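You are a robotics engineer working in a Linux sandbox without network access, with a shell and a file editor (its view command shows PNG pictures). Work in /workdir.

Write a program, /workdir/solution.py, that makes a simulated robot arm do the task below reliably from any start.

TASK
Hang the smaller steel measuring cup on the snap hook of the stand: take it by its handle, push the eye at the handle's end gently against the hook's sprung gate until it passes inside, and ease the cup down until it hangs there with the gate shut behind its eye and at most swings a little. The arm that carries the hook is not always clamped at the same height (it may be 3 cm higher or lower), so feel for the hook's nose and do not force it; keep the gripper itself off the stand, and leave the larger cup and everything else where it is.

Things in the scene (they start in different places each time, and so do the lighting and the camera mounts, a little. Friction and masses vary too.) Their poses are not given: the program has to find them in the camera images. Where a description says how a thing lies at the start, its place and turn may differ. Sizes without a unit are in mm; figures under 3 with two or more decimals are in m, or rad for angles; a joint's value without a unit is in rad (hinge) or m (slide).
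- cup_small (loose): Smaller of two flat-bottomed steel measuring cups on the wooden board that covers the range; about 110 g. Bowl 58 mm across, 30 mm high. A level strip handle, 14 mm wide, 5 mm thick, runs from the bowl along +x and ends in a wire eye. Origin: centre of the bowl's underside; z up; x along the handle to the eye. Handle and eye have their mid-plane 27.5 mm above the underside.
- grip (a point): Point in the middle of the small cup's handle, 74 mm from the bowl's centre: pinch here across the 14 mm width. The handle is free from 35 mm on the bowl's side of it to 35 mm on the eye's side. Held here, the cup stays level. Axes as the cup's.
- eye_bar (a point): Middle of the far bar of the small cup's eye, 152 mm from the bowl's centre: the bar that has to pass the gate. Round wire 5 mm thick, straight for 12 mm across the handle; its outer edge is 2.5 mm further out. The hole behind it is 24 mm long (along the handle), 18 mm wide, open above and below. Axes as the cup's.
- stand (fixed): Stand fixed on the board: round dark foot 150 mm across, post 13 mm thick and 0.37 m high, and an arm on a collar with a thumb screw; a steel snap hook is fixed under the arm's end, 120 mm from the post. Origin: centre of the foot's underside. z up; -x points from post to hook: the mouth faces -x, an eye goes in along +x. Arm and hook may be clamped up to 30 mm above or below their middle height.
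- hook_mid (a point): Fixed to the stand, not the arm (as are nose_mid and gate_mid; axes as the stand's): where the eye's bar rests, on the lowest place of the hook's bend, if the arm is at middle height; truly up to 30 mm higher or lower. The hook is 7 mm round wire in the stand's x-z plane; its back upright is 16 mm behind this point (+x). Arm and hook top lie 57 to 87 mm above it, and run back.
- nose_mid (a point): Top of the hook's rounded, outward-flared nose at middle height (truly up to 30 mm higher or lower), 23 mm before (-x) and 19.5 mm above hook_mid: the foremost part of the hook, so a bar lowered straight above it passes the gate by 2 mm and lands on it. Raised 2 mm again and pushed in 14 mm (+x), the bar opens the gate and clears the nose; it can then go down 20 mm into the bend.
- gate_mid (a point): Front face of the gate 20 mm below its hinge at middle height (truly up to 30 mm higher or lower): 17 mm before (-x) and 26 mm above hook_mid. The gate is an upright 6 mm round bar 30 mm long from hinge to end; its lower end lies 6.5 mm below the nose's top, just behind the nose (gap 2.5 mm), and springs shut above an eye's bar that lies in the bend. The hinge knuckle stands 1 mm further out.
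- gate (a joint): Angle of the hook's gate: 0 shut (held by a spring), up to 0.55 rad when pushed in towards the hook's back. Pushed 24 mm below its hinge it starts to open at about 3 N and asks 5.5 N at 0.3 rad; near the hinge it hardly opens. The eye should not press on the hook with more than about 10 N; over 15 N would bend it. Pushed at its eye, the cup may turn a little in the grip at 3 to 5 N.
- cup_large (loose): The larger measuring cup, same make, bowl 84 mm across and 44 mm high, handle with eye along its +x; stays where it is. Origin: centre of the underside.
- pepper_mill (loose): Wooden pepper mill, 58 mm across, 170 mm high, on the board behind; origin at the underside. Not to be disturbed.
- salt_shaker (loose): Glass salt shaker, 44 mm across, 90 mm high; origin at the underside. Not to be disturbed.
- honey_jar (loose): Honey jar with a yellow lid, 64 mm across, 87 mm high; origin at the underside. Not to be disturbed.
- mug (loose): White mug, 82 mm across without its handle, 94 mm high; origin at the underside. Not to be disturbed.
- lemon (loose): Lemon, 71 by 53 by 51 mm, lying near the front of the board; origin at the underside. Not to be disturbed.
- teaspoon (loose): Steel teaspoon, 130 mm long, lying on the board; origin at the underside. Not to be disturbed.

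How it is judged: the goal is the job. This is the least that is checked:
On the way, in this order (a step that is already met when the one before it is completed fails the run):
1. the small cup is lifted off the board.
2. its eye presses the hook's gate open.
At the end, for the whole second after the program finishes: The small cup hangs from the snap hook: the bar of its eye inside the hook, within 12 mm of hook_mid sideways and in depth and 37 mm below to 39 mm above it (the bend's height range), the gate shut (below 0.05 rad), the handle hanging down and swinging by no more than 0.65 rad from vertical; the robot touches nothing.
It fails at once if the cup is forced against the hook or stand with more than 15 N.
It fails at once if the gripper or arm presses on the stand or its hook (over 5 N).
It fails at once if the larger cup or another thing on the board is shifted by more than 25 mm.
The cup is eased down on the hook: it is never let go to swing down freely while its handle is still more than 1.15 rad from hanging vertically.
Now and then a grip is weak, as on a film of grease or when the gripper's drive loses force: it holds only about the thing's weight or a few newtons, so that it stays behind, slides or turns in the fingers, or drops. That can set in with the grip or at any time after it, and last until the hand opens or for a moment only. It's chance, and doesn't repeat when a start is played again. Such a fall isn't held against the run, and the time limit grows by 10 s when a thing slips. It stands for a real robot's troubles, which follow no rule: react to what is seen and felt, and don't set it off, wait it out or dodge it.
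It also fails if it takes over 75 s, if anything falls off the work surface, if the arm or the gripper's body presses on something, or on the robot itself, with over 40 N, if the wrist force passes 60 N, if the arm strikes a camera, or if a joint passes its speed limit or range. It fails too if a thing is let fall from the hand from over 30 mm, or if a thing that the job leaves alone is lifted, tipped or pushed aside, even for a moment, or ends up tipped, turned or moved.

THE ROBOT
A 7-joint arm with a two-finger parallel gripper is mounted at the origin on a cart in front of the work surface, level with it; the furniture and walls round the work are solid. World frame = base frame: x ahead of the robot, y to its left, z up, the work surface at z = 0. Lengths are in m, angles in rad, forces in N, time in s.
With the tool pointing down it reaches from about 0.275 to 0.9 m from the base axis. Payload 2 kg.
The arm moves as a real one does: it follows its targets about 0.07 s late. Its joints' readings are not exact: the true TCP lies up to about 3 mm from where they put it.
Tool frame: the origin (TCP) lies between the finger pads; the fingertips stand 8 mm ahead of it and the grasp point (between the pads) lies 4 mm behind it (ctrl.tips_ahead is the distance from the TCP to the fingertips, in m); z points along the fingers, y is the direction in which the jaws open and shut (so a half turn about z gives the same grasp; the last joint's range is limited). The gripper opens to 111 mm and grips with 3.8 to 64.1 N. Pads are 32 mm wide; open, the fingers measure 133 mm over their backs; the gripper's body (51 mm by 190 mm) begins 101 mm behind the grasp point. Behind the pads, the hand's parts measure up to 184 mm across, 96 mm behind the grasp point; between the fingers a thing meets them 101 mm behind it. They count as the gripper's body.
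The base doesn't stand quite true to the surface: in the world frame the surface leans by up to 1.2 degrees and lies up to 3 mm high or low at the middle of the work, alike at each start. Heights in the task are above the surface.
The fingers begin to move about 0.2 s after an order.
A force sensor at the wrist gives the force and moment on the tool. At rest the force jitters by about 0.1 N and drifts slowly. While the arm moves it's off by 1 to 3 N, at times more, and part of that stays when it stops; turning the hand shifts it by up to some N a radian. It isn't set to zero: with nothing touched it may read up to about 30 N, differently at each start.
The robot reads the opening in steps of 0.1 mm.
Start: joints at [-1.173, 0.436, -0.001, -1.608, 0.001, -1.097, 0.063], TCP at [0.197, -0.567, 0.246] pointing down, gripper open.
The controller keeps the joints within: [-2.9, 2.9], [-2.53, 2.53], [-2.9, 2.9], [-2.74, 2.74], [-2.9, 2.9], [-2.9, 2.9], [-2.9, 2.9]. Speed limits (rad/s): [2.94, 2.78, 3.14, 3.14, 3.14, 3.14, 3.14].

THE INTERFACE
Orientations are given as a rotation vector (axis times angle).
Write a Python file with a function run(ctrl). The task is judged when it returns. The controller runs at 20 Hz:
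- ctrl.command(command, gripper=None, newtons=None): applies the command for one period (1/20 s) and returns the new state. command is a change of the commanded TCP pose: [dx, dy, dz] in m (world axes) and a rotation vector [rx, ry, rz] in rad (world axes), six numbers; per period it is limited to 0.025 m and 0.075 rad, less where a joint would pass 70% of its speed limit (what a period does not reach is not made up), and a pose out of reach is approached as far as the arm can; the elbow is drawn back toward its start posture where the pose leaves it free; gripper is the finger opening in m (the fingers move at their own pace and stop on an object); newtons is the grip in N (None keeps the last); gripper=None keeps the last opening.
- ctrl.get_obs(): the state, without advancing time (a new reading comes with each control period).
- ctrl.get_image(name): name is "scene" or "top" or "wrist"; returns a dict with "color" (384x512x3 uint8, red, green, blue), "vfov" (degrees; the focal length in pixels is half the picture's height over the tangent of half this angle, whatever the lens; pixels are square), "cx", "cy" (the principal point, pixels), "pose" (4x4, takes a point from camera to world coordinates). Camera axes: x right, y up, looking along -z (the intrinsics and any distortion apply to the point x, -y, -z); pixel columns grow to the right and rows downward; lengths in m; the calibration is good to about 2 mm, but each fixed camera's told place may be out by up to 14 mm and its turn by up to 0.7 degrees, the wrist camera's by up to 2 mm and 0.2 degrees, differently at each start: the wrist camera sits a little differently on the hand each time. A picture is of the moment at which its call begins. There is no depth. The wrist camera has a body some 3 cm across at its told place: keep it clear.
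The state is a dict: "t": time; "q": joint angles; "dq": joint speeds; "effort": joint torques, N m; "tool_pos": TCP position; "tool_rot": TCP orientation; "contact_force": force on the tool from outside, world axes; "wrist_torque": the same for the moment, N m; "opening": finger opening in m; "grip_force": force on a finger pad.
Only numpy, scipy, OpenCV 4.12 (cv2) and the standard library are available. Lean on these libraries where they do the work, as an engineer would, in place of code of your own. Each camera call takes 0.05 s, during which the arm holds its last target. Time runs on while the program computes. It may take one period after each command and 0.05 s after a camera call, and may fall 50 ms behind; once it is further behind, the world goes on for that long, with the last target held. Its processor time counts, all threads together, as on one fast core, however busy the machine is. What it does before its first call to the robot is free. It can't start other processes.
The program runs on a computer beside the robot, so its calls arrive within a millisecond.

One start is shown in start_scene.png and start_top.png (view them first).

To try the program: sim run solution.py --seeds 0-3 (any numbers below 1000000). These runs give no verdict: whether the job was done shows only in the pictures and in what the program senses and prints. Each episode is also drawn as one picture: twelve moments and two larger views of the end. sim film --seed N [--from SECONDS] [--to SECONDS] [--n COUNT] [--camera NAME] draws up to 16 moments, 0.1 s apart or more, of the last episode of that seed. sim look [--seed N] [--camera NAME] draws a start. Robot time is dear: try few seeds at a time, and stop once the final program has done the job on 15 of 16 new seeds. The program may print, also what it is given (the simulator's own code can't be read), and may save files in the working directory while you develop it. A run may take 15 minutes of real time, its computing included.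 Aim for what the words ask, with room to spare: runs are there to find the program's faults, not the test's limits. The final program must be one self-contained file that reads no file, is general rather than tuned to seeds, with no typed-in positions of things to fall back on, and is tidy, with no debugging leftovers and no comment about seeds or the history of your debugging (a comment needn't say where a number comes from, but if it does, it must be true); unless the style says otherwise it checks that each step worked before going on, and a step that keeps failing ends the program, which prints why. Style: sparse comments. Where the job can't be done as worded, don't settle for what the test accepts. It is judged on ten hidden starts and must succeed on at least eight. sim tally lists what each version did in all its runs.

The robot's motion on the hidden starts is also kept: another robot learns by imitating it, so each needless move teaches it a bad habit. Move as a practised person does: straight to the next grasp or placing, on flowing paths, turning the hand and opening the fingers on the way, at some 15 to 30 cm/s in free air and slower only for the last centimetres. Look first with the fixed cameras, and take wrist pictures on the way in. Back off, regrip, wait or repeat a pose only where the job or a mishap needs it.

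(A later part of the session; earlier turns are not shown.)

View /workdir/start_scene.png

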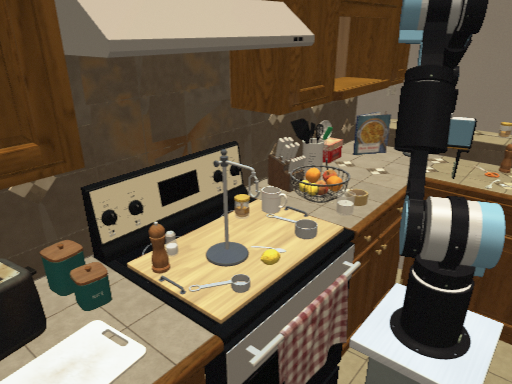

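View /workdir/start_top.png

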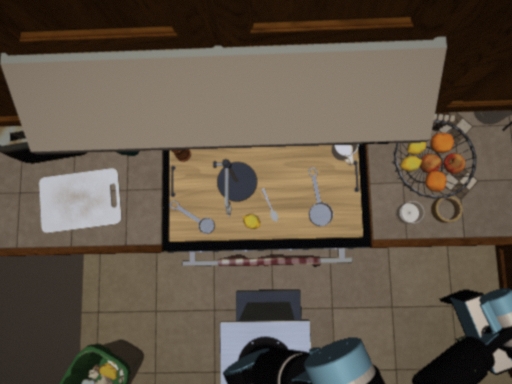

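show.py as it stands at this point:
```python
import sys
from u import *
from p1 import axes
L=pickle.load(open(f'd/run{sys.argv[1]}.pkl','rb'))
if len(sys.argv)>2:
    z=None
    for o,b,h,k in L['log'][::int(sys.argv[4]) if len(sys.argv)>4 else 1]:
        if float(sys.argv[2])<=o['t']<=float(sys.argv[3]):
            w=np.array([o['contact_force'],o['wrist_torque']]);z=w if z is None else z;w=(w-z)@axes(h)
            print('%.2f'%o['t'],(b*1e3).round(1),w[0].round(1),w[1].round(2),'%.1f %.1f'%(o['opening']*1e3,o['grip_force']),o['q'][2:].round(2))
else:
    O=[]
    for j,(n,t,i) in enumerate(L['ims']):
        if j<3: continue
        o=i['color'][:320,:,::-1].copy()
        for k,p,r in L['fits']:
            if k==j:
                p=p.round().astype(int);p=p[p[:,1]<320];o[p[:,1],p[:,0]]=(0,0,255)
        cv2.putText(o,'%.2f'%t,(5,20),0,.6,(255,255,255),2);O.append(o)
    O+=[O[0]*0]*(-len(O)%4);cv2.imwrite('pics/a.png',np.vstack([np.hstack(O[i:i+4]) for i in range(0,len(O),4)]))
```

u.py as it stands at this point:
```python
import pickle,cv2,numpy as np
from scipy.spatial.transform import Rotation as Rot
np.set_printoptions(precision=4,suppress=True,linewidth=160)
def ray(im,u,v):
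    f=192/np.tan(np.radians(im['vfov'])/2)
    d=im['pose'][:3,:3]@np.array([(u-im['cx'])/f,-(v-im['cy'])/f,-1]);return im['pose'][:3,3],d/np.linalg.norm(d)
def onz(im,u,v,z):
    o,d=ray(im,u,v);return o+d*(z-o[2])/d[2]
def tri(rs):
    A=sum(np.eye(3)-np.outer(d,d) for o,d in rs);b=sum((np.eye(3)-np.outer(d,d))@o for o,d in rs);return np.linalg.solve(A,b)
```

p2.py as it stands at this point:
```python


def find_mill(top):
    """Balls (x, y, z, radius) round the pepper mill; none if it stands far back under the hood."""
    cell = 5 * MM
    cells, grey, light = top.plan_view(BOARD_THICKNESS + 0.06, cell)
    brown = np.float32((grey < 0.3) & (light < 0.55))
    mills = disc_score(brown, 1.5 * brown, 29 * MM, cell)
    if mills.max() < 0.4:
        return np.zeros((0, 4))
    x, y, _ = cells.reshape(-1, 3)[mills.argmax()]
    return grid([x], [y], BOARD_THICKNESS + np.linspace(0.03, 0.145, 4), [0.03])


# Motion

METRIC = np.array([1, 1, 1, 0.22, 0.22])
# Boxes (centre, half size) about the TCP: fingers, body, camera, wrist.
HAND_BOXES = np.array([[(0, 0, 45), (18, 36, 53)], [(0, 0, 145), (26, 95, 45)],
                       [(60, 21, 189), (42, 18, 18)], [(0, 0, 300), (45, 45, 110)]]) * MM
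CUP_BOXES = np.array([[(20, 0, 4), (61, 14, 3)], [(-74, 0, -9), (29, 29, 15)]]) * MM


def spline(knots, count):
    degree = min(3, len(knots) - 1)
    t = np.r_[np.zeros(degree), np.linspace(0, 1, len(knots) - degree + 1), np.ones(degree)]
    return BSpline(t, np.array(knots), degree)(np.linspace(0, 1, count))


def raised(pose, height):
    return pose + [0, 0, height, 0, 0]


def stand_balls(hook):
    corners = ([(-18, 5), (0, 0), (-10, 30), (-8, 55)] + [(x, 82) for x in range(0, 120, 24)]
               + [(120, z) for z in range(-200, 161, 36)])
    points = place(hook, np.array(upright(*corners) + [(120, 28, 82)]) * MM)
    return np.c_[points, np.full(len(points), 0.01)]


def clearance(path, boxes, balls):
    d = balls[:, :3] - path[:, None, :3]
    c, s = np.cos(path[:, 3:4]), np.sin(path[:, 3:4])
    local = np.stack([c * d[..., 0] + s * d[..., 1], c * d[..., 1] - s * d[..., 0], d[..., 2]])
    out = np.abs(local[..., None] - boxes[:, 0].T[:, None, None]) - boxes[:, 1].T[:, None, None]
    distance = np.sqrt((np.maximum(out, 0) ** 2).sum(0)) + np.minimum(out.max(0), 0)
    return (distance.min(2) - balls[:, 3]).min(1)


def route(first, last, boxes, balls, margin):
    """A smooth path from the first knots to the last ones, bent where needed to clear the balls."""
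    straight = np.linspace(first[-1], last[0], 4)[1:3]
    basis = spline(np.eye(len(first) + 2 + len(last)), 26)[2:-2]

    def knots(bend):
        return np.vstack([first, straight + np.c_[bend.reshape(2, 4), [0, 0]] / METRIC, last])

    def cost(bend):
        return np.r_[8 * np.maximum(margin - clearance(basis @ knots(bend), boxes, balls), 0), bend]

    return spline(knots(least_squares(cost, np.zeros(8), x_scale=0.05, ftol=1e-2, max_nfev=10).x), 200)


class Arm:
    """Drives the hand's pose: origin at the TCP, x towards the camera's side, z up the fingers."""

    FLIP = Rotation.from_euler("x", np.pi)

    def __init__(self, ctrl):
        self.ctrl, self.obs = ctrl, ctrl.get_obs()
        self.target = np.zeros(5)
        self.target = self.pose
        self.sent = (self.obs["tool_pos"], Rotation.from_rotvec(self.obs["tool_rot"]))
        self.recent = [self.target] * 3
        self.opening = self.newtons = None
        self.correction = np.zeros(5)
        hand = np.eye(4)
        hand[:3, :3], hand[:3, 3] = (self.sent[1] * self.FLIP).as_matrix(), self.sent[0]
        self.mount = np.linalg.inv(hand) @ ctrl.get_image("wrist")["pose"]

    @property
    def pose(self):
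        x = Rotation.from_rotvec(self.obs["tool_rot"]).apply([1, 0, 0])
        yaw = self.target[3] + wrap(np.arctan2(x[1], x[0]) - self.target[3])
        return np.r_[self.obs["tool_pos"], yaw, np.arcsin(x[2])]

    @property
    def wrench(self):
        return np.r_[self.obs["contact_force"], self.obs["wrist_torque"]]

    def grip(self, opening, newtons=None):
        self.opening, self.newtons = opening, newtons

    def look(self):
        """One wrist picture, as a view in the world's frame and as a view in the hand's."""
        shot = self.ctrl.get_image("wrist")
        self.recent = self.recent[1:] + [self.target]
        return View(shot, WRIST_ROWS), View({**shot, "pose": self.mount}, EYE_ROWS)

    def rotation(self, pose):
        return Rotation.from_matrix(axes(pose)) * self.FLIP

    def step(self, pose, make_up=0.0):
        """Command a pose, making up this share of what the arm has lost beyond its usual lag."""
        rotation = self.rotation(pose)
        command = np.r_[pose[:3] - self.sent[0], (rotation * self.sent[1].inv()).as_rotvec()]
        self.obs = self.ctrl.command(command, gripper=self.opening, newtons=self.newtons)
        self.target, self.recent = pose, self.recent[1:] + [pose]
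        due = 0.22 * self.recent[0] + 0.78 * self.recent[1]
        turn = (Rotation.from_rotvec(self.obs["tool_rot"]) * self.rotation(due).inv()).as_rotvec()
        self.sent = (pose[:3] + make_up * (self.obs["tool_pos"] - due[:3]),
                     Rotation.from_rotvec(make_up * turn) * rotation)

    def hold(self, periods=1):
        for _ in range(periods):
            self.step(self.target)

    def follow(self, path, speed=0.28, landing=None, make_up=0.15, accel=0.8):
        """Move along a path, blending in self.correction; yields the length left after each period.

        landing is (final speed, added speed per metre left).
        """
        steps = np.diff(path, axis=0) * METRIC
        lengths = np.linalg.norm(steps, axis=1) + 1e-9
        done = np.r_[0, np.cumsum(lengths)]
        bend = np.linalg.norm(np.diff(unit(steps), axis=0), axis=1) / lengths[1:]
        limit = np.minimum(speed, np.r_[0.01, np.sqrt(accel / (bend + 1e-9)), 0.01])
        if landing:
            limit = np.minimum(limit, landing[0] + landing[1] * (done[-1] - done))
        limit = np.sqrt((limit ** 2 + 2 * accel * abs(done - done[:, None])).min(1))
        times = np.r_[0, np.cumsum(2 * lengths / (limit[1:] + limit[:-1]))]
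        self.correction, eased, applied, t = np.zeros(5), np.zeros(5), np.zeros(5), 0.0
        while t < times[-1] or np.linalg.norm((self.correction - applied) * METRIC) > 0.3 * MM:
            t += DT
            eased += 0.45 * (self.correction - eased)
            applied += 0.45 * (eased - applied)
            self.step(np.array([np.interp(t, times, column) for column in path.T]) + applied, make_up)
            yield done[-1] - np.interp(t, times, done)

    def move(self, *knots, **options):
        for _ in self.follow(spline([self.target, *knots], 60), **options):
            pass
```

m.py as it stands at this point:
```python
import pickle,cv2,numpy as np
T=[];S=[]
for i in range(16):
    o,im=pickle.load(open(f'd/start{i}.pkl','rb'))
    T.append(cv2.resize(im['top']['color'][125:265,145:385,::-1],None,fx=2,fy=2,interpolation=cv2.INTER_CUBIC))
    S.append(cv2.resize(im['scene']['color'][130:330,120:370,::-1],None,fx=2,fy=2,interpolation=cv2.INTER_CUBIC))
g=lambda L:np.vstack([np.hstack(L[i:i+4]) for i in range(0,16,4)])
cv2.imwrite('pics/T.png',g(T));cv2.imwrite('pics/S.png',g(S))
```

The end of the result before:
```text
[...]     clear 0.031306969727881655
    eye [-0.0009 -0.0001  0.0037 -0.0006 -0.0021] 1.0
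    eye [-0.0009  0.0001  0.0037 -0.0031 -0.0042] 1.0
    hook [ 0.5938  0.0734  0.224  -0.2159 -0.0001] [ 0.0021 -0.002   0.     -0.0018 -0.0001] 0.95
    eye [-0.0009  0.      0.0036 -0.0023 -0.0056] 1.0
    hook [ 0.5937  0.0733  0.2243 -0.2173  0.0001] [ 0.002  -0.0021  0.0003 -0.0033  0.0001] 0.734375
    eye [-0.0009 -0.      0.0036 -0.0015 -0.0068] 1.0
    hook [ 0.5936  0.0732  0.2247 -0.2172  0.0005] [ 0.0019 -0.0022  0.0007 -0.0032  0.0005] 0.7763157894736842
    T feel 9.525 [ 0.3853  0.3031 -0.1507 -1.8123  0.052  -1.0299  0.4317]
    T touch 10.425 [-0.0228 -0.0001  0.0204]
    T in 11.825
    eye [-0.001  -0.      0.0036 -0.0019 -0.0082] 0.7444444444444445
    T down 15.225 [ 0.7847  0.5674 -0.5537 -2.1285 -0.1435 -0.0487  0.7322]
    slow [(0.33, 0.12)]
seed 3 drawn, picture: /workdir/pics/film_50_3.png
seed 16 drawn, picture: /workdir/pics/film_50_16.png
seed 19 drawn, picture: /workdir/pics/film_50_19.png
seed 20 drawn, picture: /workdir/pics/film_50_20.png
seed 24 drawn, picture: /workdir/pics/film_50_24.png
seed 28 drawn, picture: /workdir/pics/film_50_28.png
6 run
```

```bash
cd /workdir; python3 show.py 16 9.1 11.1; echo; python3 show.py 19 9.3 11.3;echo;  python3 show.py 3 11.5 15.5 3; python3 show.py 24; python3 -c "
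from u import *
L=pickle.load(open('d/run24.pkl','rb'))
for l in L['log'][-40::3]+L['log'][-1:]: print(l[0]['t'],l[0]['tool_pos'],l[0]['q'],l[0]['contact_force'])"
```

View /workdir/pics/film_50_24.png

```text
9.12 [-25.4  -0.1  29.3] [0. 0. 0.] [0. 0. 0.] 13.5 50.0 [ 0.12 -1.83 -0.03 -1.09  0.13]
9.17 [-24.6  -0.1  29.4] [-0.3 -0.4  0.1] [ 0.   -0.01  0.01] 13.5 50.0 [ 0.11 -1.82 -0.03 -1.09  0.13]
9.22 [-24.   -0.   29.2] [-0.1 -0.3 -0.3] [ 0.   -0.02  0.  ] 13.5 50.0 [ 0.11 -1.82 -0.03 -1.09  0.13]
9.27 [-23.6   0.1  28.9] [ 0.1 -0.5  0.3] [ 0.01 -0.09  0.01] 13.5 50.0 [ 0.11 -1.82 -0.03 -1.09  0.13]
9.32 [-23.3   0.2  28.7] [ 0.1 -0.3  0.6] [ 0.01 -0.13  0.01] 13.5 50.0 [ 0.1  -1.82 -0.03 -1.09  0.13]
9.37 [-23.3   0.3  28.5] [ 0.1 -0.4  1.4] [-0.   -0.18  0.  ] 13.5 50.0 [ 0.1  -1.82 -0.03 -1.09  0.13]
9.42 [-23.5   0.2  28.4] [-0.4 -0.2  2.2] [-0.01 -0.11 -0.  ] 13.5 50.0 [ 0.1  -1.82 -0.03 -1.09  0.13]
9.47 [-23.6   0.1  28.1] [-0.5 -0.1  3.4] [-0.01 -0.19  0.  ] 13.5 50.0 [ 0.09 -1.82 -0.02 -1.09  0.13]
9.52 [-23.4   0.1  27.8] [-0.2 -0.6  3.9] [-0.04 -0.33 -0.  ] 13.5 50.0 [ 0.09 -1.82 -0.02 -1.09  0.13]
9.57 [-23.    0.1  21.7] [ 1.3 -0.5  4.7] [-0.06 -0.75 -0.01] 13.5 49.9 [ 0.09 -1.82 -0.02 -1.08  0.13]
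9.62 [-22.6   0.1  21.3] [ 1.6 -0.9  2.8] [-0.12 -0.7  -0.02] 13.5 49.9 [ 0.09 -1.82 -0.02 -1.08  0.13]
9.67 [-22.1   0.1  21.5] [ 0.5 -0.5  0.7] [ 0.   -0.29  0.01] 13.5 50.0 [ 0.08 -1.82 -0.02 -1.09  0.12]
9.72 [-22.1   0.3  22.2] [-1.1 -0.2 -0.3] [0.   0.08 0.01] 13.5 50.0 [ 0.08 -1.81 -0.02 -1.09  0.12]
9.77 [-22.5   0.3  23.1] [-0.4 -0.6 -0. ] [0.01 0.06 0.  ] 13.5 50.0 [ 0.08 -1.81 -0.02 -1.1   0.12]
9.82 [-21.8   0.3  23.9] [-3.3 -0.6  0.4] [0.03 0.75 0.01] 13.4 50.0 [ 0.08 -1.8  -0.02 -1.1   0.12]
9.87 [-20.2   0.3  24.4] [-3.5 -0.3  0.4] [0.03 0.75 0.  ] 13.5 50.0 [ 0.08 -1.8  -0.02 -1.1   0.12]
9.92 [-19.4   0.3  24. ] [-3.8 -0.2  0.8] [ 0.03  0.84 -0.  ] 13.4 50.0 [ 0.07 -1.8  -0.02 -1.1   0.12]
9.97 [-18.1   0.2  23.5] [-4.6  0.2  0. ] [0.02 0.94 0.  ] 13.5 50.0 [ 0.07 -1.79 -0.02 -1.1   0.12]
10.02 [-16.5   0.1  23.1] [-5.1 -0.5  0.1] [ 0.03  1.07 -0.01] 13.5 50.0 [ 0.07 -1.79 -0.02 -1.1   0.12]
10.07 [-15.    0.1  22.7] [-4.9 -0.7 -0.6] [0.03 1.13 0.  ] 13.4 50.0 [ 0.07 -1.79 -0.02 -1.1   0.12]
10.12 [-13.5   0.1  22.2] [-5.7 -0.5 -0.5] [0.02 1.19 0.01] 13.5 50.0 [ 0.07 -1.78 -0.02 -1.1   0.12]
10.17 [-12.4   0.   21.6] [-5.3 -0.3 -0.7] [0.03 1.18 0.  ] 13.5 50.0 [ 0.06 -1.78 -0.02 -1.1   0.12]
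10.22 [-11.3   0.   20.6] [-5.  -0.3 -1.3] [ 0.03  1.13 -0.  ] 13.5 50.0 [ 0.06 -1.78 -0.02 -1.1   0.12]
10.27 [-10.5   0.   19.3] [-4.9 -0.3 -1.1] [ 0.03  1.12 -0.01] 13.5 50.0 [ 0.06 -1.78 -0.02 -1.09  0.12]
10.32 [-9.7  0.  18. ] [-4.6 -0.6 -1.4] [ 0.02  1.09 -0.  ] 13.5 50.0 [ 0.06 -1.78 -0.02 -1.09  0.12]
10.37 [-8.7  0.1 16.9] [-3.8 -0.1 -3.1] [ 0.02  1.06 -0.  ] 13.5 50.0 [ 0.06 -1.78 -0.02 -1.09  0.12]
10.42 [-7.8  0.2 15.8] [-2.3 -0.1 -5.7] [ 0.03  0.77 -0.  ] 13.4 49.9 [ 0.05 -1.78 -0.02 -1.08  0.12]
10.47 [-7.1  0.3 14.5] [-0.1 -0.4 -0.8] [ 0.02 -0.03  0.  ] 13.5 50.0 [ 0.05 -1.78 -0.02 -1.08  0.11]
10.52 [-5.2  0.4 13.7] [ 0.2 -0.3 -0.4] [-0.   -0.03  0.  ] 13.5 50.0 [ 0.05 -1.78 -0.02 -1.07  0.11]
10.57 [-4.2  0.4 12.8] [-0.4 -0.5  0.2] [ 0.    0.01 -0.  ] 13.5 50.0 [ 0.05 -1.78 -0.02 -1.07  0.11]
10.62 [-3.9  0.4 11.6] [-0.2 -0.8  0. ] [ 0.    0.01 -0.  ] 13.5 50.0 [ 0.05 -1.78 -0.01 -1.07  0.11]
10.67 [-3.7  0.3 10.1] [-0.  -0.6 -0.3] [-0.    0.02  0.01] 13.5 50.0 [ 0.04 -1.79 -0.01 -1.07  0.11]
10.72 [-3.5  0.3  8.5] [0.  0.  0.3] [0.   0.01 0.02] 13.5 50.0 [ 0.04 -1.79 -0.01 -1.06  0.11]
10.77 [-3.1  0.3  6.9] [ 0.  -0.5 -0.2] [ 0.   -0.01 -0.  ] 13.5 50.0 [ 0.04 -1.79 -0.01 -1.06  0.11]
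10.82 [-2.6  0.3  5.4] [-0.2 -0.1  0.4] [-0.    0.01  0.  ] 13.5 50.0 [ 0.04 -1.79 -0.01 -1.06  0.11]
10.87 [-2.2  0.2  3.8] [-0.6 -0.4  0.2] [0.   0.03 0.  ] 13.5 50.0 [ 0.04 -1.79 -0.01 -1.06  0.11]
10.92 [-1.8  0.2  2.2] [-0.8 -0.1  1.2] [ 0.    0.01 -0.  ] 13.5 50.0 [ 0.04 -1.78 -0.01 -1.06  0.11]
11.02 [-1.2  0.   0.8] [-0.7 -0.7  1.1] [-0.04  0.02  0.02] 13.9 12.0 [ 0.03 -1.78 -0.01 -1.05  0.11]
11.07 [-0.   0.  -0.2] [-1.3 -1.   1.5] [ 0.01  0.16 -0.  ] 13.9 12.0 [ 0.03 -1.78 -0.01 -1.05  0.11]

9.30 [-23.    0.4  20.9] [0. 0. 0.] [0. 0. 0.] 13.4 50.0 [ 0.09 -1.83 -0.03 -1.04  0.71]
9.35 [-23.1   0.3  20.2] [0.1 0.2 0.3] [ 0.01 -0.   -0.01] 13.4 50.0 [ 0.09 -1.83 -0.03 -1.04  0.71]
9.40 [-23.1   0.2  19.6] [ 0.5 -0.   0.1] [ 0.01 -0.01 -0.01] 13.4 50.0 [ 0.09 -1.83 -0.03 -1.04  0.71]
9.45 [-23.1   0.2  18.9] [0.7 0.3 0.4] [ 0.01 -0.   -0.  ] 13.4 50.0 [ 0.09 -1.83 -0.03 -1.04  0.71]
9.50 [-23.1   0.2  18.3] [0.5 0.4 0.2] [-0.   -0.01 -0.  ] 13.4 50.0 [ 0.08 -1.83 -0.03 -1.04  0.71]
9.55 [-23.1   0.2  17.7] [0.5 0.1 0.2] [ 0.01 -0.01 -0.01] 13.4 50.0 [ 0.08 -1.84 -0.02 -1.04  0.71]
9.60 [-23.1   0.2  17.1] [ 0.3  0.4 -0.1] [ 0.01 -0.01 -0.01] 13.4 50.0 [ 0.08 -1.84 -0.02 -1.04  0.71]
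9.65 [-23.1   0.2  16.5] [0.7 0.3 0.1] [ 0.01 -0.   -0.02] 13.4 50.0 [ 0.08 -1.84 -0.02 -1.03  0.71]
9.70 [-23.1   0.2  15.8] [0.5 0.4 0.6] [ 0.01 -0.01 -0.01] 13.4 50.0 [ 0.07 -1.84 -0.02 -1.03  0.71]
9.75 [-23.1   0.1  21.7] [0.7 0.1 1.1] [ 0.06 -0.14 -0.  ] 13.4 50.0 [ 0.07 -1.84 -0.02 -1.03  0.7 ]
9.80 [-23.1   0.1  21.3] [ 0.3 -0.   0.5] [ 0.03 -0.05 -0.01] 13.4 50.0 [ 0.07 -1.84 -0.02 -1.03  0.7 ]
9.85 [-23.2  -0.   21.3] [-0.4  0.2  0.4] [-0.01  0.05 -0.01] 13.4 50.0 [ 0.07 -1.83 -0.02 -1.04  0.7 ]
9.90 [-23.1  -0.1  22.2] [ 0.2 -0.1  0.4] [-0.    0.04 -0.01] 13.4 50.0 [ 0.06 -1.83 -0.02 -1.04  0.7 ]
9.95 [-22.    0.   23.5] [ 0.6 -0.   0.1] [ 0.01 -0.02 -0.  ] 13.4 50.0 [ 0.06 -1.82 -0.02 -1.04  0.7 ]
10.00 [-20.    0.3  24.6] [-3.   0.6  0.4] [ 0.09  0.71 -0.  ] 13.4 50.0 [ 0.06 -1.82 -0.02 -1.04  0.69]
10.05 [-18.9   0.3  24.7] [-3.8 -0.3  0.5] [ 0.01  0.83 -0.01] 13.4 50.0 [ 0.06 -1.82 -0.02 -1.05  0.69]
10.10 [-18.1   0.2  24.1] [-4.7  0.1  1. ] [ 0.    0.94 -0.01] 13.4 50.0 [ 0.06 -1.81 -0.02 -1.05  0.69]
10.15 [-16.7   0.1  23.6] [-5.5 -0.1  0.2] [ 0.01  1.07 -0.01] 13.4 50.0 [ 0.05 -1.81 -0.02 -1.05  0.69]
10.20 [-15.3   0.1  23.1] [-5.2  0.1  0.2] [ 0.04  1.17 -0.01] 13.4 50.0 [ 0.05 -1.81 -0.02 -1.05  0.69]
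10.25 [-13.8   0.2  22.6] [-6.   0.4 -0.1] [0.1  1.18 0.01] 13.4 50.0 [ 0.05 -1.81 -0.01 -1.05  0.68]
10.30 [-12.7   0.   21.9] [-5.4 -0.2  0.1] [0.07 1.21 0.01] 13.4 50.0 [ 0.05 -1.8  -0.01 -1.05  0.68]
10.35 [-11.7  -0.3  20.9] [-4.7 -0.3 -0.1] [0.06 1.16 0.  ] 13.4 50.0 [ 0.05 -1.8  -0.01 -1.04  0.68]
10.40 [-10.7  -0.5  19.6] [-4.5 -0.4 -0.8] [ 0.01  1.13 -0.01] 13.4 50.0 [ 0.04 -1.8  -0.01 -1.04  0.68]
10.45 [-9.9 -0.7 18.2] [-4.5 -0.1 -0. ] [ 0.02  1.11 -0.01] 13.4 50.0 [ 0.04 -1.8  -0.01 -1.04  0.68]
10.50 [-9.1 -0.6 17. ] [-4.3 -0.2 -0.8] [ 0.02  1.07 -0.02] 13.4 50.0 [ 0.04 -1.8  -0.01 -1.03  0.68]
10.55 [-8.3 -0.4 15.9] [-3.6 -0.  -2. ] [ 0.03  1.03 -0.01] 13.4 50.0 [ 0.04 -1.81 -0.01 -1.03  0.68]
10.60 [-7.6 -0.2 14.6] [-3.2  0.3 -3.9] [ 0.04  0.95 -0.01] 13.4 50.0 [ 0.04 -1.81 -0.01 -1.03  0.67]
10.65 [-7.1 -0.1 13.1] [-0.4  0.1  0.8] [-0.01  0.06 -0.01] 13.4 50.0 [ 0.03 -1.81 -0.01 -1.02  0.67]
10.70 [-6.   0.2 12. ] [-0.1  0.2  0. ] [ 0.04 -0.03 -0.01] 13.4 50.0 [ 0.03 -1.81 -0.01 -1.02  0.67]
10.75 [-4.6  0.5 11.1] [0.4 0.3 0.1] [ 0.01  0.   -0.01] 13.4 50.0 [ 0.03 -1.81 -0.01 -1.01  0.67]
10.80 [-4.   0.4 10. ] [-0.2  0.3  0.3] [-0.   -0.   -0.01] 13.4 50.0 [ 0.03 -1.81 -0.01 -1.01  0.67]
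10.85 [-3.4  0.3  8.8] [0.1 0.5 0.1] [ 0.01  0.   -0.01] 13.4 50.0 [ 0.03 -1.81 -0.01 -1.01  0.67]
10.90 [-3.   0.3  7.3] [0.  0.4 0. ] [ 0.01  0.   -0.  ] 13.4 50.0 [ 0.03 -1.81 -0.01 -1.01  0.67]
10.95 [-2.5  0.3  5.8] [ 0.2 -0.   0. ] [ 0.02 -0.   -0.01] 13.4 50.0 [ 0.02 -1.81 -0.01 -1.    0.67]
11.00 [-2.   0.2  4.4] [-0.1  0.2  0.4] [ 0.02 -0.01 -0.  ] 13.4 50.0 [ 0.02 -1.81 -0.01 -1.    0.66]
11.05 [-1.5  0.1  2.8] [0.4 0.1 0.1] [ 0.02 -0.01 -0.01] 13.4 50.0 [ 0.02 -1.81 -0.01 -1.    0.66]
11.15 [-1.1 -0.6  1.5] [ 0.2 -0.9  0.2] [-0.07  0.01 -0.  ] 13.9 12.0 [ 0.02 -1.81 -0.01 -1.    0.66]
11.20 [-0.4 -0.9 -0.2] [0.6 0.2 0.8] [ 0.01 -0.03 -0.01] 13.9 12.0 [ 0.02 -1.81 -0.01 -0.99  0.66]
11.25 [ 0.3 -0.1 -0.4] [0.6 0.3 1.7] [ 0.02 -0.06 -0.02] 13.9 12.0 [ 0.02 -1.81 -0.01 -0.99  0.66]
11.30 [ 0.7  0.6 -0.8] [0.9 0.5 1.8] [ 0.01 -0.12 -0.01] 13.9 12.0 [ 0.01 -1.81 -0.01 -0.98  0.67]

11.67 [-0.1 -0.   1.1] [0. 0. 0.] [0. 0. 0.] 13.9 12.0 [-0.14 -1.99  0.04 -0.94 -0.27]
11.82 [ 0.8 -0.1 -1.1] [ 0.1 -0.1 -0.9] [-0.02 -0.09 -0.  ] 13.9 12.0 [-0.14 -2.    0.04 -0.93 -0.27]
11.97 [ 0.1  0.3 -3. ] [ 0.2  0.2 -1.9] [-0.02  0.05 -0.01] 13.9 12.0 [-0.14 -2.01  0.04 -0.9  -0.28]
12.12 [ 0.5  0.7 -5.2] [ 0.4  0.4 -0.7] [ 0.    0.11 -0.  ] 13.9 12.0 [-0.14 -2.03  0.05 -0.86 -0.29]
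12.27 [ 1.   0.5 -8.5] [-0.2  0.2 -0.9] [-0.02  0.15 -0.01] 13.9 12.0 [-0.14 -2.06  0.06 -0.82 -0.3 ]
12.42 [  1.8   0.4 -12.2] [ 0.2  0.4 -0.5] [-0.02  0.13  0.  ] 13.9 12.0 [-0.14 -2.08  0.08 -0.77 -0.32]
12.57 [  3.5   0.3 -15.5] [0.3 0.  0.1] [0.03 0.12 0.02] 13.9 12.0 [-0.14 -2.11  0.1  -0.72 -0.33]
12.77 [  4.7  -0.6 -19.5] [-0.1 -0.3  0.3] [-0.02  0.2  -0.01] 13.9 12.0 [-0.14 -2.13  0.11 -0.67 -0.36]
12.92 [  7.9  -0.6 -21.9] [1.6 0.2 0.3] [-0.05  0.06 -0.02] 13.9 12.0 [-0.14 -2.15  0.14 -0.62 -0.38]
13.07 [ 10.3  -0.5 -24.9] [-0.  -0.3  0.3] [-0.05  0.22 -0.04] 13.9 12.0 [-0.13 -2.17  0.16 -0.57 -0.41]
13.22 [ 13.   -0.5 -27.2] [-0.9 -0.1  0.6] [-0.02  0.26 -0.02] 13.9 12.0 [-0.13 -2.19  0.19 -0.52 -0.44]
13.37 [ 16.4  -0.5 -29.3] [-0.1 -0.6  1.6] [-0.03  0.29 -0.01] 13.9 12.0 [-0.12 -2.21  0.22 -0.48 -0.47]
13.52 [ 20.   -0.5 -31.6] [-0.3 -0.6  0.3] [-0.03  0.3  -0.02] 13.9 12.0 [-0.1  -2.23  0.26 -0.43 -0.52]
13.67 [ 23.8  -0.5 -33.6] [-0.5 -0.5  1.1] [-0.03  0.31 -0.03] 13.9 12.0 [-0.08 -2.24  0.31 -0.39 -0.56]
13.87 [ 28.   -0.7 -35.3] [-0.8 -1.2  1.8] [-0.08  0.27 -0.08] 13.9 12.0 [-0.05 -2.26  0.36 -0.34 -0.62]
14.02 [ 32.5  -0.1 -36.5] [-0.8 -0.1  2.5] [-0.08  0.24 -0.08] 13.9 12.0 [-0.02 -2.27  0.42 -0.3  -0.69]
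14.17 [ 36.8  -0.2 -37.5] [-0.7 -0.3  2.3] [-0.06  0.31 -0.06] 13.9 12.0 [ 0.03 -2.29  0.49 -0.26 -0.76]
14.32 [ 41.4  -0.2 -38. ] [-0.1 -0.3  3.1] [-0.07  0.25 -0.07] 13.9 12.0 [ 0.09 -2.3   0.57 -0.23 -0.85]
14.47 [ 46.3  -0.2 -38.4] [0.1 0.1 5.2] [-0.04 -0.01 -0.04] 13.9 12.0 [ 0.16 -2.32  0.67 -0.19 -0.96]
14.62 [ 51.   -0.4 -38.3] [-0.   0.4  5.7] [ 0.06 -0.06  0.06] 13.9 12.0 [ 0.24 -2.34  0.77 -0.16 -1.06]
14.82 [ 54.1  -0.8 -37.8] [-0.7  1.2  6.6] [ 0.14 -0.09  0.16] 13.9 12.0 [ 0.32 -2.35  0.86 -0.14 -1.17]
14.97 [ 56.   -1.7 -37.3] [-1.  -0.4  5.9] [-0.11  0.02 -0.11] 13.9 12.0 [ 0.35 -2.35  0.92 -0.13 -1.22]
15.17 [ 57.1  -1.7 -37. ] [0.2 0.4 7.5] [ 0.01 -0.26  0.02] 13.9 12.0 [ 0.36 -2.35  0.94 -0.13 -1.24]
15.32 [ 56.6  -1.1 -37.1] [ 0.4  0.  -0.3] [-0.01  0.67 -0.01] 31.8 0.0 [ 0.35 -2.35  0.94 -0.13 -1.25]
15.47 [ 55.9  -0.1 -37.6] [ 0.3  0.1 -0.4] [ 0.01  0.75 -0.02] 58.2 0.0 [ 0.35 -2.35  0.94 -0.13 -1.25]
3.0 [0.1554 0.1123 0.2533] [-0.0656 -0.5105  0.5925 -2.4899  0.3117 -1.1074  2.2566] [-2.0679 -1.6609  5.4984]
3.15 [0.1507 0.1528 0.2544] [ 0.0102 -0.4911  0.6848 -2.4685  0.343  -1.0904  2.4427] [-1.9898 -3.0897  5.5268]
3.3 [0.1508 0.1942 0.2549] [ 0.0691 -0.4435  0.7735 -2.435   0.351  -1.0599  2.6306] [-1.5706 -2.8452  7.2863]
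3.45 [0.1584 0.2339 0.2531] [ 0.0705 -0.3795  0.8778 -2.3947  0.3452 -1.0239  2.7907] [-3.8043 -2.9284  6.5678]
3.6 [0.1791 0.2603 0.2491] [-0.0514 -0.3403  1.0254 -2.3605  0.3549 -0.9955  2.8667] [-3.1848 -2.203   6.5214]
3.75 [0.2162 0.27   0.2441] [-0.2721 -0.3361  1.2041 -2.3327  0.3803 -0.9689  2.8831] [-3.3789 -0.8702  5.375 ]
3.9 [0.2583 0.2665 0.2368] [-0.4816 -0.3193  1.3559 -2.3099  0.3843 -0.938   2.8861] [-0.5796 -2.2042  5.8273]
4.05 [0.2953 0.2582 0.2281] [-0.6733 -0.2942  1.5035 -2.2909  0.3772 -0.9073  2.8861] [-1.4835 -1.3898  5.1161]
4.2 [0.3319 0.246  0.219 ] [-0.8842 -0.2797  1.6755 -2.2695  0.368  -0.8772  2.8861] [-2.5883 -1.0863  6.9519]
4.35 [0.3687 0.2305 0.209 ] [-1.1228 -0.2798  1.8752 -2.241   0.3622 -0.8486  2.8861] [-2.6479 -1.0255  6.8023]
4.55 [0.4123 0.2061 0.195 ] [-1.4102 -0.3341  2.0782 -2.1915  0.4017 -0.8259  2.8281] [-1.8638 -3.0416  7.1809]
4.7 [0.4444 0.1942 0.1821] [-1.5804 -0.4056  2.1735 -2.1404  0.4668 -0.8163  2.7173] [-1.8087  0.3844  6.1649]
4.85 [0.4809 0.1724 0.1563] [-1.7561 -0.5057  2.2582 -2.0882  0.5486 -0.7943  2.6056] [-1.2618 -2.8469  7.2162]
5.05 [0.4918 0.1706 0.1232] [-1.8461 -0.5874  2.3216 -2.0689  0.6441 -0.7635  2.5183] [-29.2212  33.4557  20.7786]
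5.05 [0.4918 0.1706 0.1232] [-1.8461 -0.5874  2.3216 -2.0689  0.6441 -0.7635  2.5183] [-29.2212  33.4557  20.7786]
```

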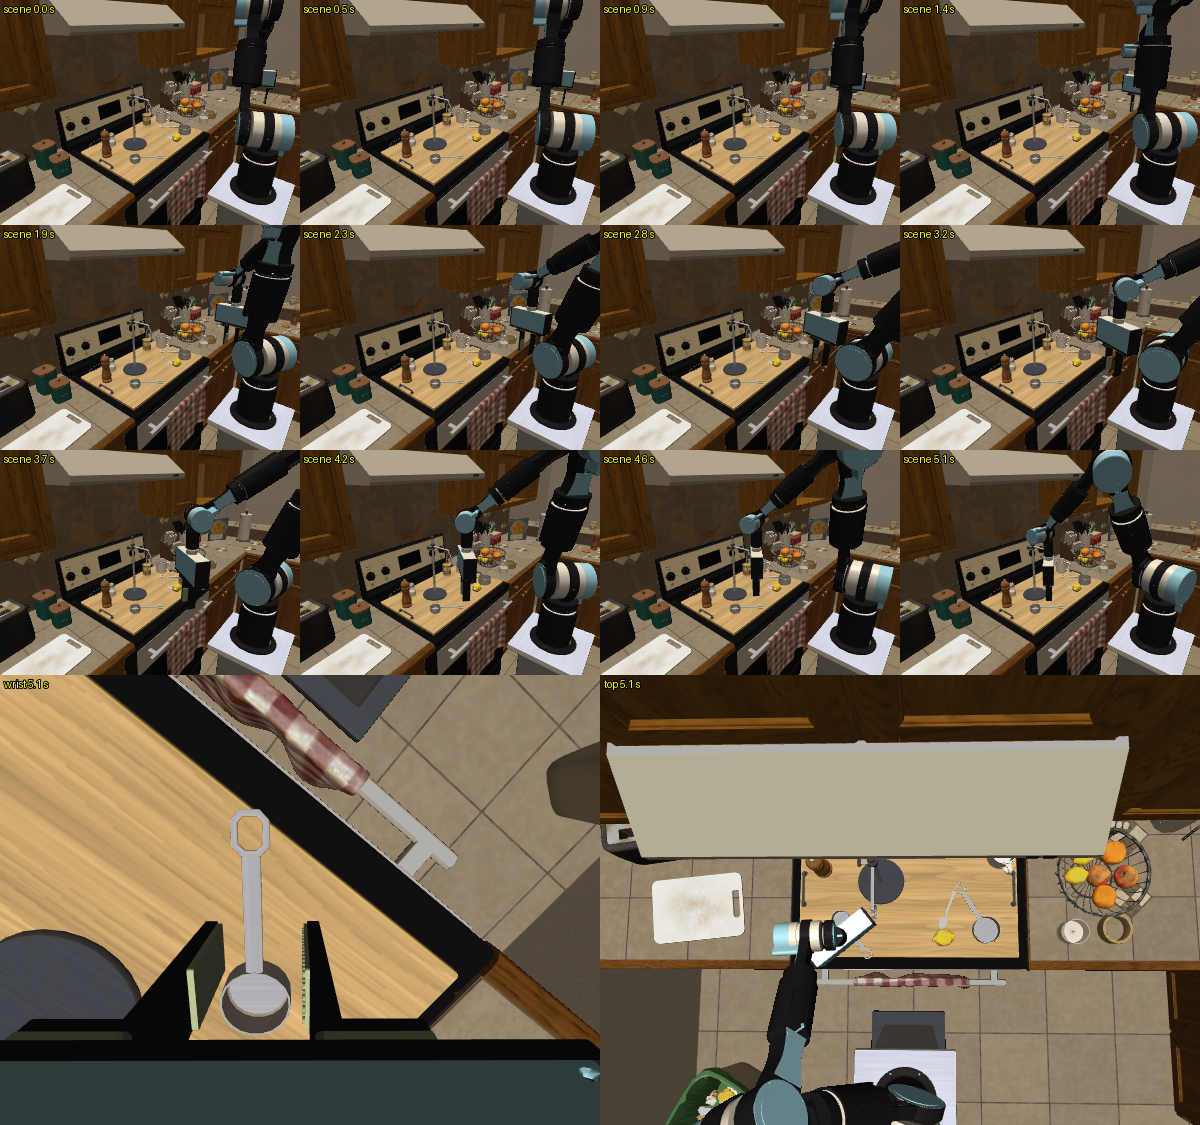

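```bash
cd /workdir; python3 - <<'E'
s=open('p2.py').read()
a=s.index('def route(');b=s.index('class Arm')
s=s[:a]+'''def route(far, grasp, boxes, balls):
    """A smooth path from the far knots down to a grasp, bent where needed to clear the balls."""
    above = [raised(grasp, height) for height in (0.15, 0.085, 0.04, 0)]
    plain = np.vstack([far, np.linspace(far[-1], above[0], 4)[1:3], above])
    basis = spline(np.eye(len(plain)), 40)
    stiffness = np.repeat([1, 1, 1, 2], 3)
    path = basis @ plain
    ends = clearance(path[[0, -1]], boxes, balls)
    margin = np.minimum(0.05, (ends + 0.15 * cdist(path[:, :3], path[[0, -1], :3])).min(1))
    most_twist = max(2.6, abs(twist(grasp)))

    def knots(bend):
        result = plain.copy()
        result[len(far):-2, [0, 1, 3]] += bend.reshape(4, 3) / METRIC[[0, 1, 3]]
        return result

    def cost(bend):
        poses = basis @ knots(bend)
        excess = np.r_[8 * (margin - clearance(poses, boxes, balls)),
                       3 * (0.33 - np.hypot(poses[:, 0], poses[:, 1])), abs(twist(poses.T)) - most_twist]
        return np.r_[np.maximum(excess, 0), 0.5 * stiffness * bend, 0.5 * (bend[3:] - bend[:-3])]

    start = min((np.tile([-back, 0, 0], 4) for back in (0.0, 0.04, 0.08, 0.12)), key=lambda b: np.square(cost(b)).sum())
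    path = spline(knots(least_squares(cost, start + MM, x_scale=0.05, method="dogbox", ftol=1e-2, max_nfev=12).x), 200)
    if clearance(path, HAND_BOXES, balls).min() < 0:
        raise Failure("the hand cannot get at the cup without touching the stand")
    return path


'''+s[b:]
s=s.replace('''def stand_balls''','''def twist(pose):
    """About how far the last joint has to turn for this pose."""
    return pose[3] - np.arctan2(pose[1], pose[0]) - 0.07


def stand_balls''')
open('p2.py','w').write(s)
E
cat p1.py p2.py > lib.py; cat > t2.py <<'E'
from lib import *
import pickle,time
np.set_printoptions(precision=3,suppress=True,linewidth=200)
D=[]
for i in range(40):
    o,im=pickle.load(open(f'd/start{i}.pkl','rb'));top,sc=View(im['top']),View(im['scene']);D.append((find_cup(top),find_hook(top,sc),find_mill(top)))
st=np.array([.197,-.567,.246,-1.237,0])
for i,(c,h,m) in enumerate(D):
    c[3]+=wrap(twist(c))-twist(c);B=np.vstack([stand_balls(h),m]);g=raised(c,-.004);e=moved(h,x=-.1015,z=.029);bx=np.vstack([HAND_BOXES,CUP_BOXES])
    try:
        t=time.process_time();p=route([st],g,HAND_BOXES,B);t=time.process_time()-t;q=route([e,moved(e,x=-.035),moved(e,x=-.07)],g,bx,B)
        L=lambda p:np.linalg.norm(np.diff(p[:,:3],axis=0),axis=1).sum()/np.linalg.norm(p[0,:3]-p[-1,:3])
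        print(i,m[:1,:2],np.array([clearance(p[-1:],HAND_BOXES,B)[0],clearance(p,HAND_BOXES,B).min(),clearance(q[40:],bx,B).min(),L(p),L(q),np.hypot(*q[:,:2].T).min(),np.hypot(*(q[q[:,2]<g[2]+.055]-g)[:,:2].T).max(),t]))
    except Failure as x: print(i,x)
for s in (1,3,16,19,20,28):
    L=pickle.load(open(f'd/run{s}.pkl','rb'));V=[View(i,316) for n,t,i in L['ims'][7:10]];t0=L['ims'][7][1]
    r=[l[2] for l in L['log'] if l[0]['t']<t0][-1];tr=L['log'][-1][2]
    for n in (1,2,3):
        t=time.process_time()
        if n==1:h=V[0].search(HOOK,[r],grid(span(.02,41),span(.02,41),[0]))
        h=fit(HOOK,V[:n],h,r,np.array([.01,.01,.004,.015,.003]),(3,2,2))
        print(s,n,(h-tr)*1e3,[round(v.support(HOOK,h),2) for v in V[:n]],round(time.process_time()-t,3))
E
OPENBLAS_NUM_THREADS=1 python3 t2.py
```

```text
0 [[0.745 0.275]] [0.064 0.046 0.02  1.109 1.304 0.499 0.008 0.032]
1 [[0.69 0.29]] [0.208 0.207 0.057 1.171 1.32  0.424 0.    0.014]
2 [[0.76 0.25]] [0.025 0.025 0.021 1.113 1.478 0.399 0.02  0.029]
3 [[0.715 0.245]] [0.065 0.046 0.042 1.119 1.337 0.367 0.    0.026]
4 [[0.415 0.38 ]] [0.091 0.065 0.06  1.118 1.266 0.472 0.    0.013]
5 [[0.745 0.27 ]] [0.032 0.032 0.021 1.115 1.345 0.495 0.    0.023]
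6 [[0.72 0.26]] [0.088 0.069 0.039 1.176 1.312 0.441 0.    0.013]
7 [[0.415 0.375]] [0.205 0.205 0.043 1.162 1.362 0.459 0.    0.013]
8 [[0.755 0.245]] [0.086 0.066 0.048 1.11  1.296 0.461 0.    0.013]
9 [[0.67 0.27]] [0.132 0.129 0.059 1.16  1.275 0.502 0.    0.012]
10 [[0.735 0.28 ]] [0.077 0.077 0.06  1.109 1.288 0.498 0.    0.013]
11 [[0.68 0.25]] [0.044 0.044 0.01  1.201 1.474 0.372 0.    0.027]
12 [[0.74 0.26]] [0.224 0.223 0.052 1.186 1.335 0.447 0.    0.013]
13 [] [0.21  0.091 0.063 1.106 1.326 0.471 0.    0.012]
14 [[0.685 0.265]] [0.111 0.109 0.057 1.153 1.292 0.474 0.    0.012]
15 [[0.725 0.295]] [0.07  0.07  0.059 1.109 1.294 0.461 0.    0.012]
16 [[0.695 0.245]] [0.09  0.088 0.018 1.169 1.381 0.443 0.    0.013]
17 [[0.72 0.28]] [0.071 0.071 0.03  1.175 1.419 0.378 0.    0.012]
18 [[0.75  0.275]] [0.248 0.244 0.046 1.173 1.283 0.466 0.    0.013]
19 [[0.75 0.28]] [0.385 0.384 0.067 1.19  1.258 0.428 0.    0.014]
20 [[0.72  0.265]] [0.038 0.037 0.018 1.17  1.293 0.455 0.    0.015]
21 [[0.74  0.265]] [0.196 0.064 0.067 1.101 1.266 0.409 0.    0.013]
22 [[0.725 0.28 ]] [0.078 0.078 0.04  1.163 1.316 0.465 0.    0.013]
23 [[0.735 0.27 ]] [0.25  0.245 0.045 1.168 1.297 0.454 0.    0.013]
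24 the hand cannot get at the cup without touching the stand
25 [[0.69  0.245]] [0.048 0.048 0.043 1.112 1.437 0.423 0.    0.012]
26 [[0.715 0.27 ]] [0.107 0.1   0.047 1.174 1.332 0.409 0.    0.012]
27 [[0.705 0.26 ]] [0.099 0.095 0.029 1.164 1.331 0.411 0.    0.012]
28 [[0.75  0.285]] [0.031 0.031 0.014 1.213 1.586 0.454 0.007 0.031]
29 [[0.71  0.265]] [0.081 0.058 0.05  1.115 1.362 0.389 0.    0.012]
30 [[0.645 0.205]] [0.054 0.054 0.054 1.122 1.301 0.436 0.    0.013]
31 the hand cannot get at the cup without touching the stand
32 [[0.705 0.3  ]] [0.091 0.08  0.06  1.107 1.278 0.431 0.    0.012]
33 [[0.705 0.235]] [0.015 0.008 0.008 1.194 1.452 0.465 0.022 0.016]
34 [[0.725 0.285]] [0.163 0.163 0.056 1.179 1.322 0.429 0.    0.013]
35 [[0.705 0.265]] [0.258 0.258 0.064 1.18  1.318 0.423 0.    0.012]
36 [[0.695 0.245]] [0.22  0.217 0.051 1.179 1.301 0.439 0.    0.012]
37 [[0.705 0.26 ]] [0.087 0.05  0.052 1.116 1.351 0.423 0.    0.024]
38 [[0.425 0.385]] [0.149 0.149 0.047 1.189 1.295 0.396 0.    0.014]
39 [[0.745 0.275]] [0.297 0.296 0.069 1.2   1.265 0.411 0.    0.013]
1 1 [  0.195  -0.096   0.916 -11.475  -0.022] [np.float64(0.84)] 0.02
1 2 [-0.072 -0.041  2.273  3.857 -0.168] [np.float64(0.9), np.float64(0.83)] 0.012
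1 3 [-0.228 -0.262  4.122  9.083  0.183] [np.float64(0.9), np.float64(0.86), np.float64(0.85)] 0.015
3 1 [  0.154  -0.078   3.006 -11.675  -0.242] [np.float64(0.9)] 0.015
3 2 [ 0.088  0.081  3.525  0.3   -0.14 ] [np.float64(0.93), np.float64(0.94)] 0.011
3 3 [ 0.009 -0.001  4.651  4.041  0.063] [np.float64(0.9), np.float64(0.96), np.float64(0.88)] 0.013
16 1 [ 0.197  0.206 -4.18   6.703 -0.053] [np.float64(0.88)] 0.017
16 2 [-0.435 -0.2   -1.3    3.339 -0.023] [np.float64(0.92), np.float64(0.85)] 0.011
16 3 [-0.74  -0.472  1.246  5.663  0.663] [np.float64(0.92), np.float64(0.83), np.float64(0.78)] 0.015
19 1 [ 0.49   0.341  4.129  1.071 -0.962] [np.float64(0.86)] 0.018
19 2 [-0.251 -0.139  7.902 -4.795 -0.757] [np.float64(0.88), np.float64(0.86)] 0.012
19 3 [-0.36  -0.242  8.357 -4.291 -0.283] [np.float64(0.86), np.float64(0.88), np.float64(0.86)] 0.015
20 1 [ 0.099  0.083  2.142 -5.722 -0.32 ] [np.float64(0.87)] 0.016
20 2 [ 0.063  0.048  2.501 -2.347 -0.236] [np.float64(0.87), np.float64(0.96)] 0.012
20 3 [0.02  0.004 2.964 1.299 0.037] [np.float64(0.89), np.float64(0.96), np.float64(0.84)] 0.015
28 1 [ 0.172  0.18   0.673 -0.206 -0.591] [np.float64(0.95)] 0.015
28 2 [-0.143 -0.021  2.307 -0.985 -0.316] [np.float64(0.95), np.float64(0.75)] 0.01
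28 3 [-0.296 -0.117  3.631  2.22   0.023] [np.float64(0.95), np.float64(0.77), np.float64(0.79)] 0.013
```

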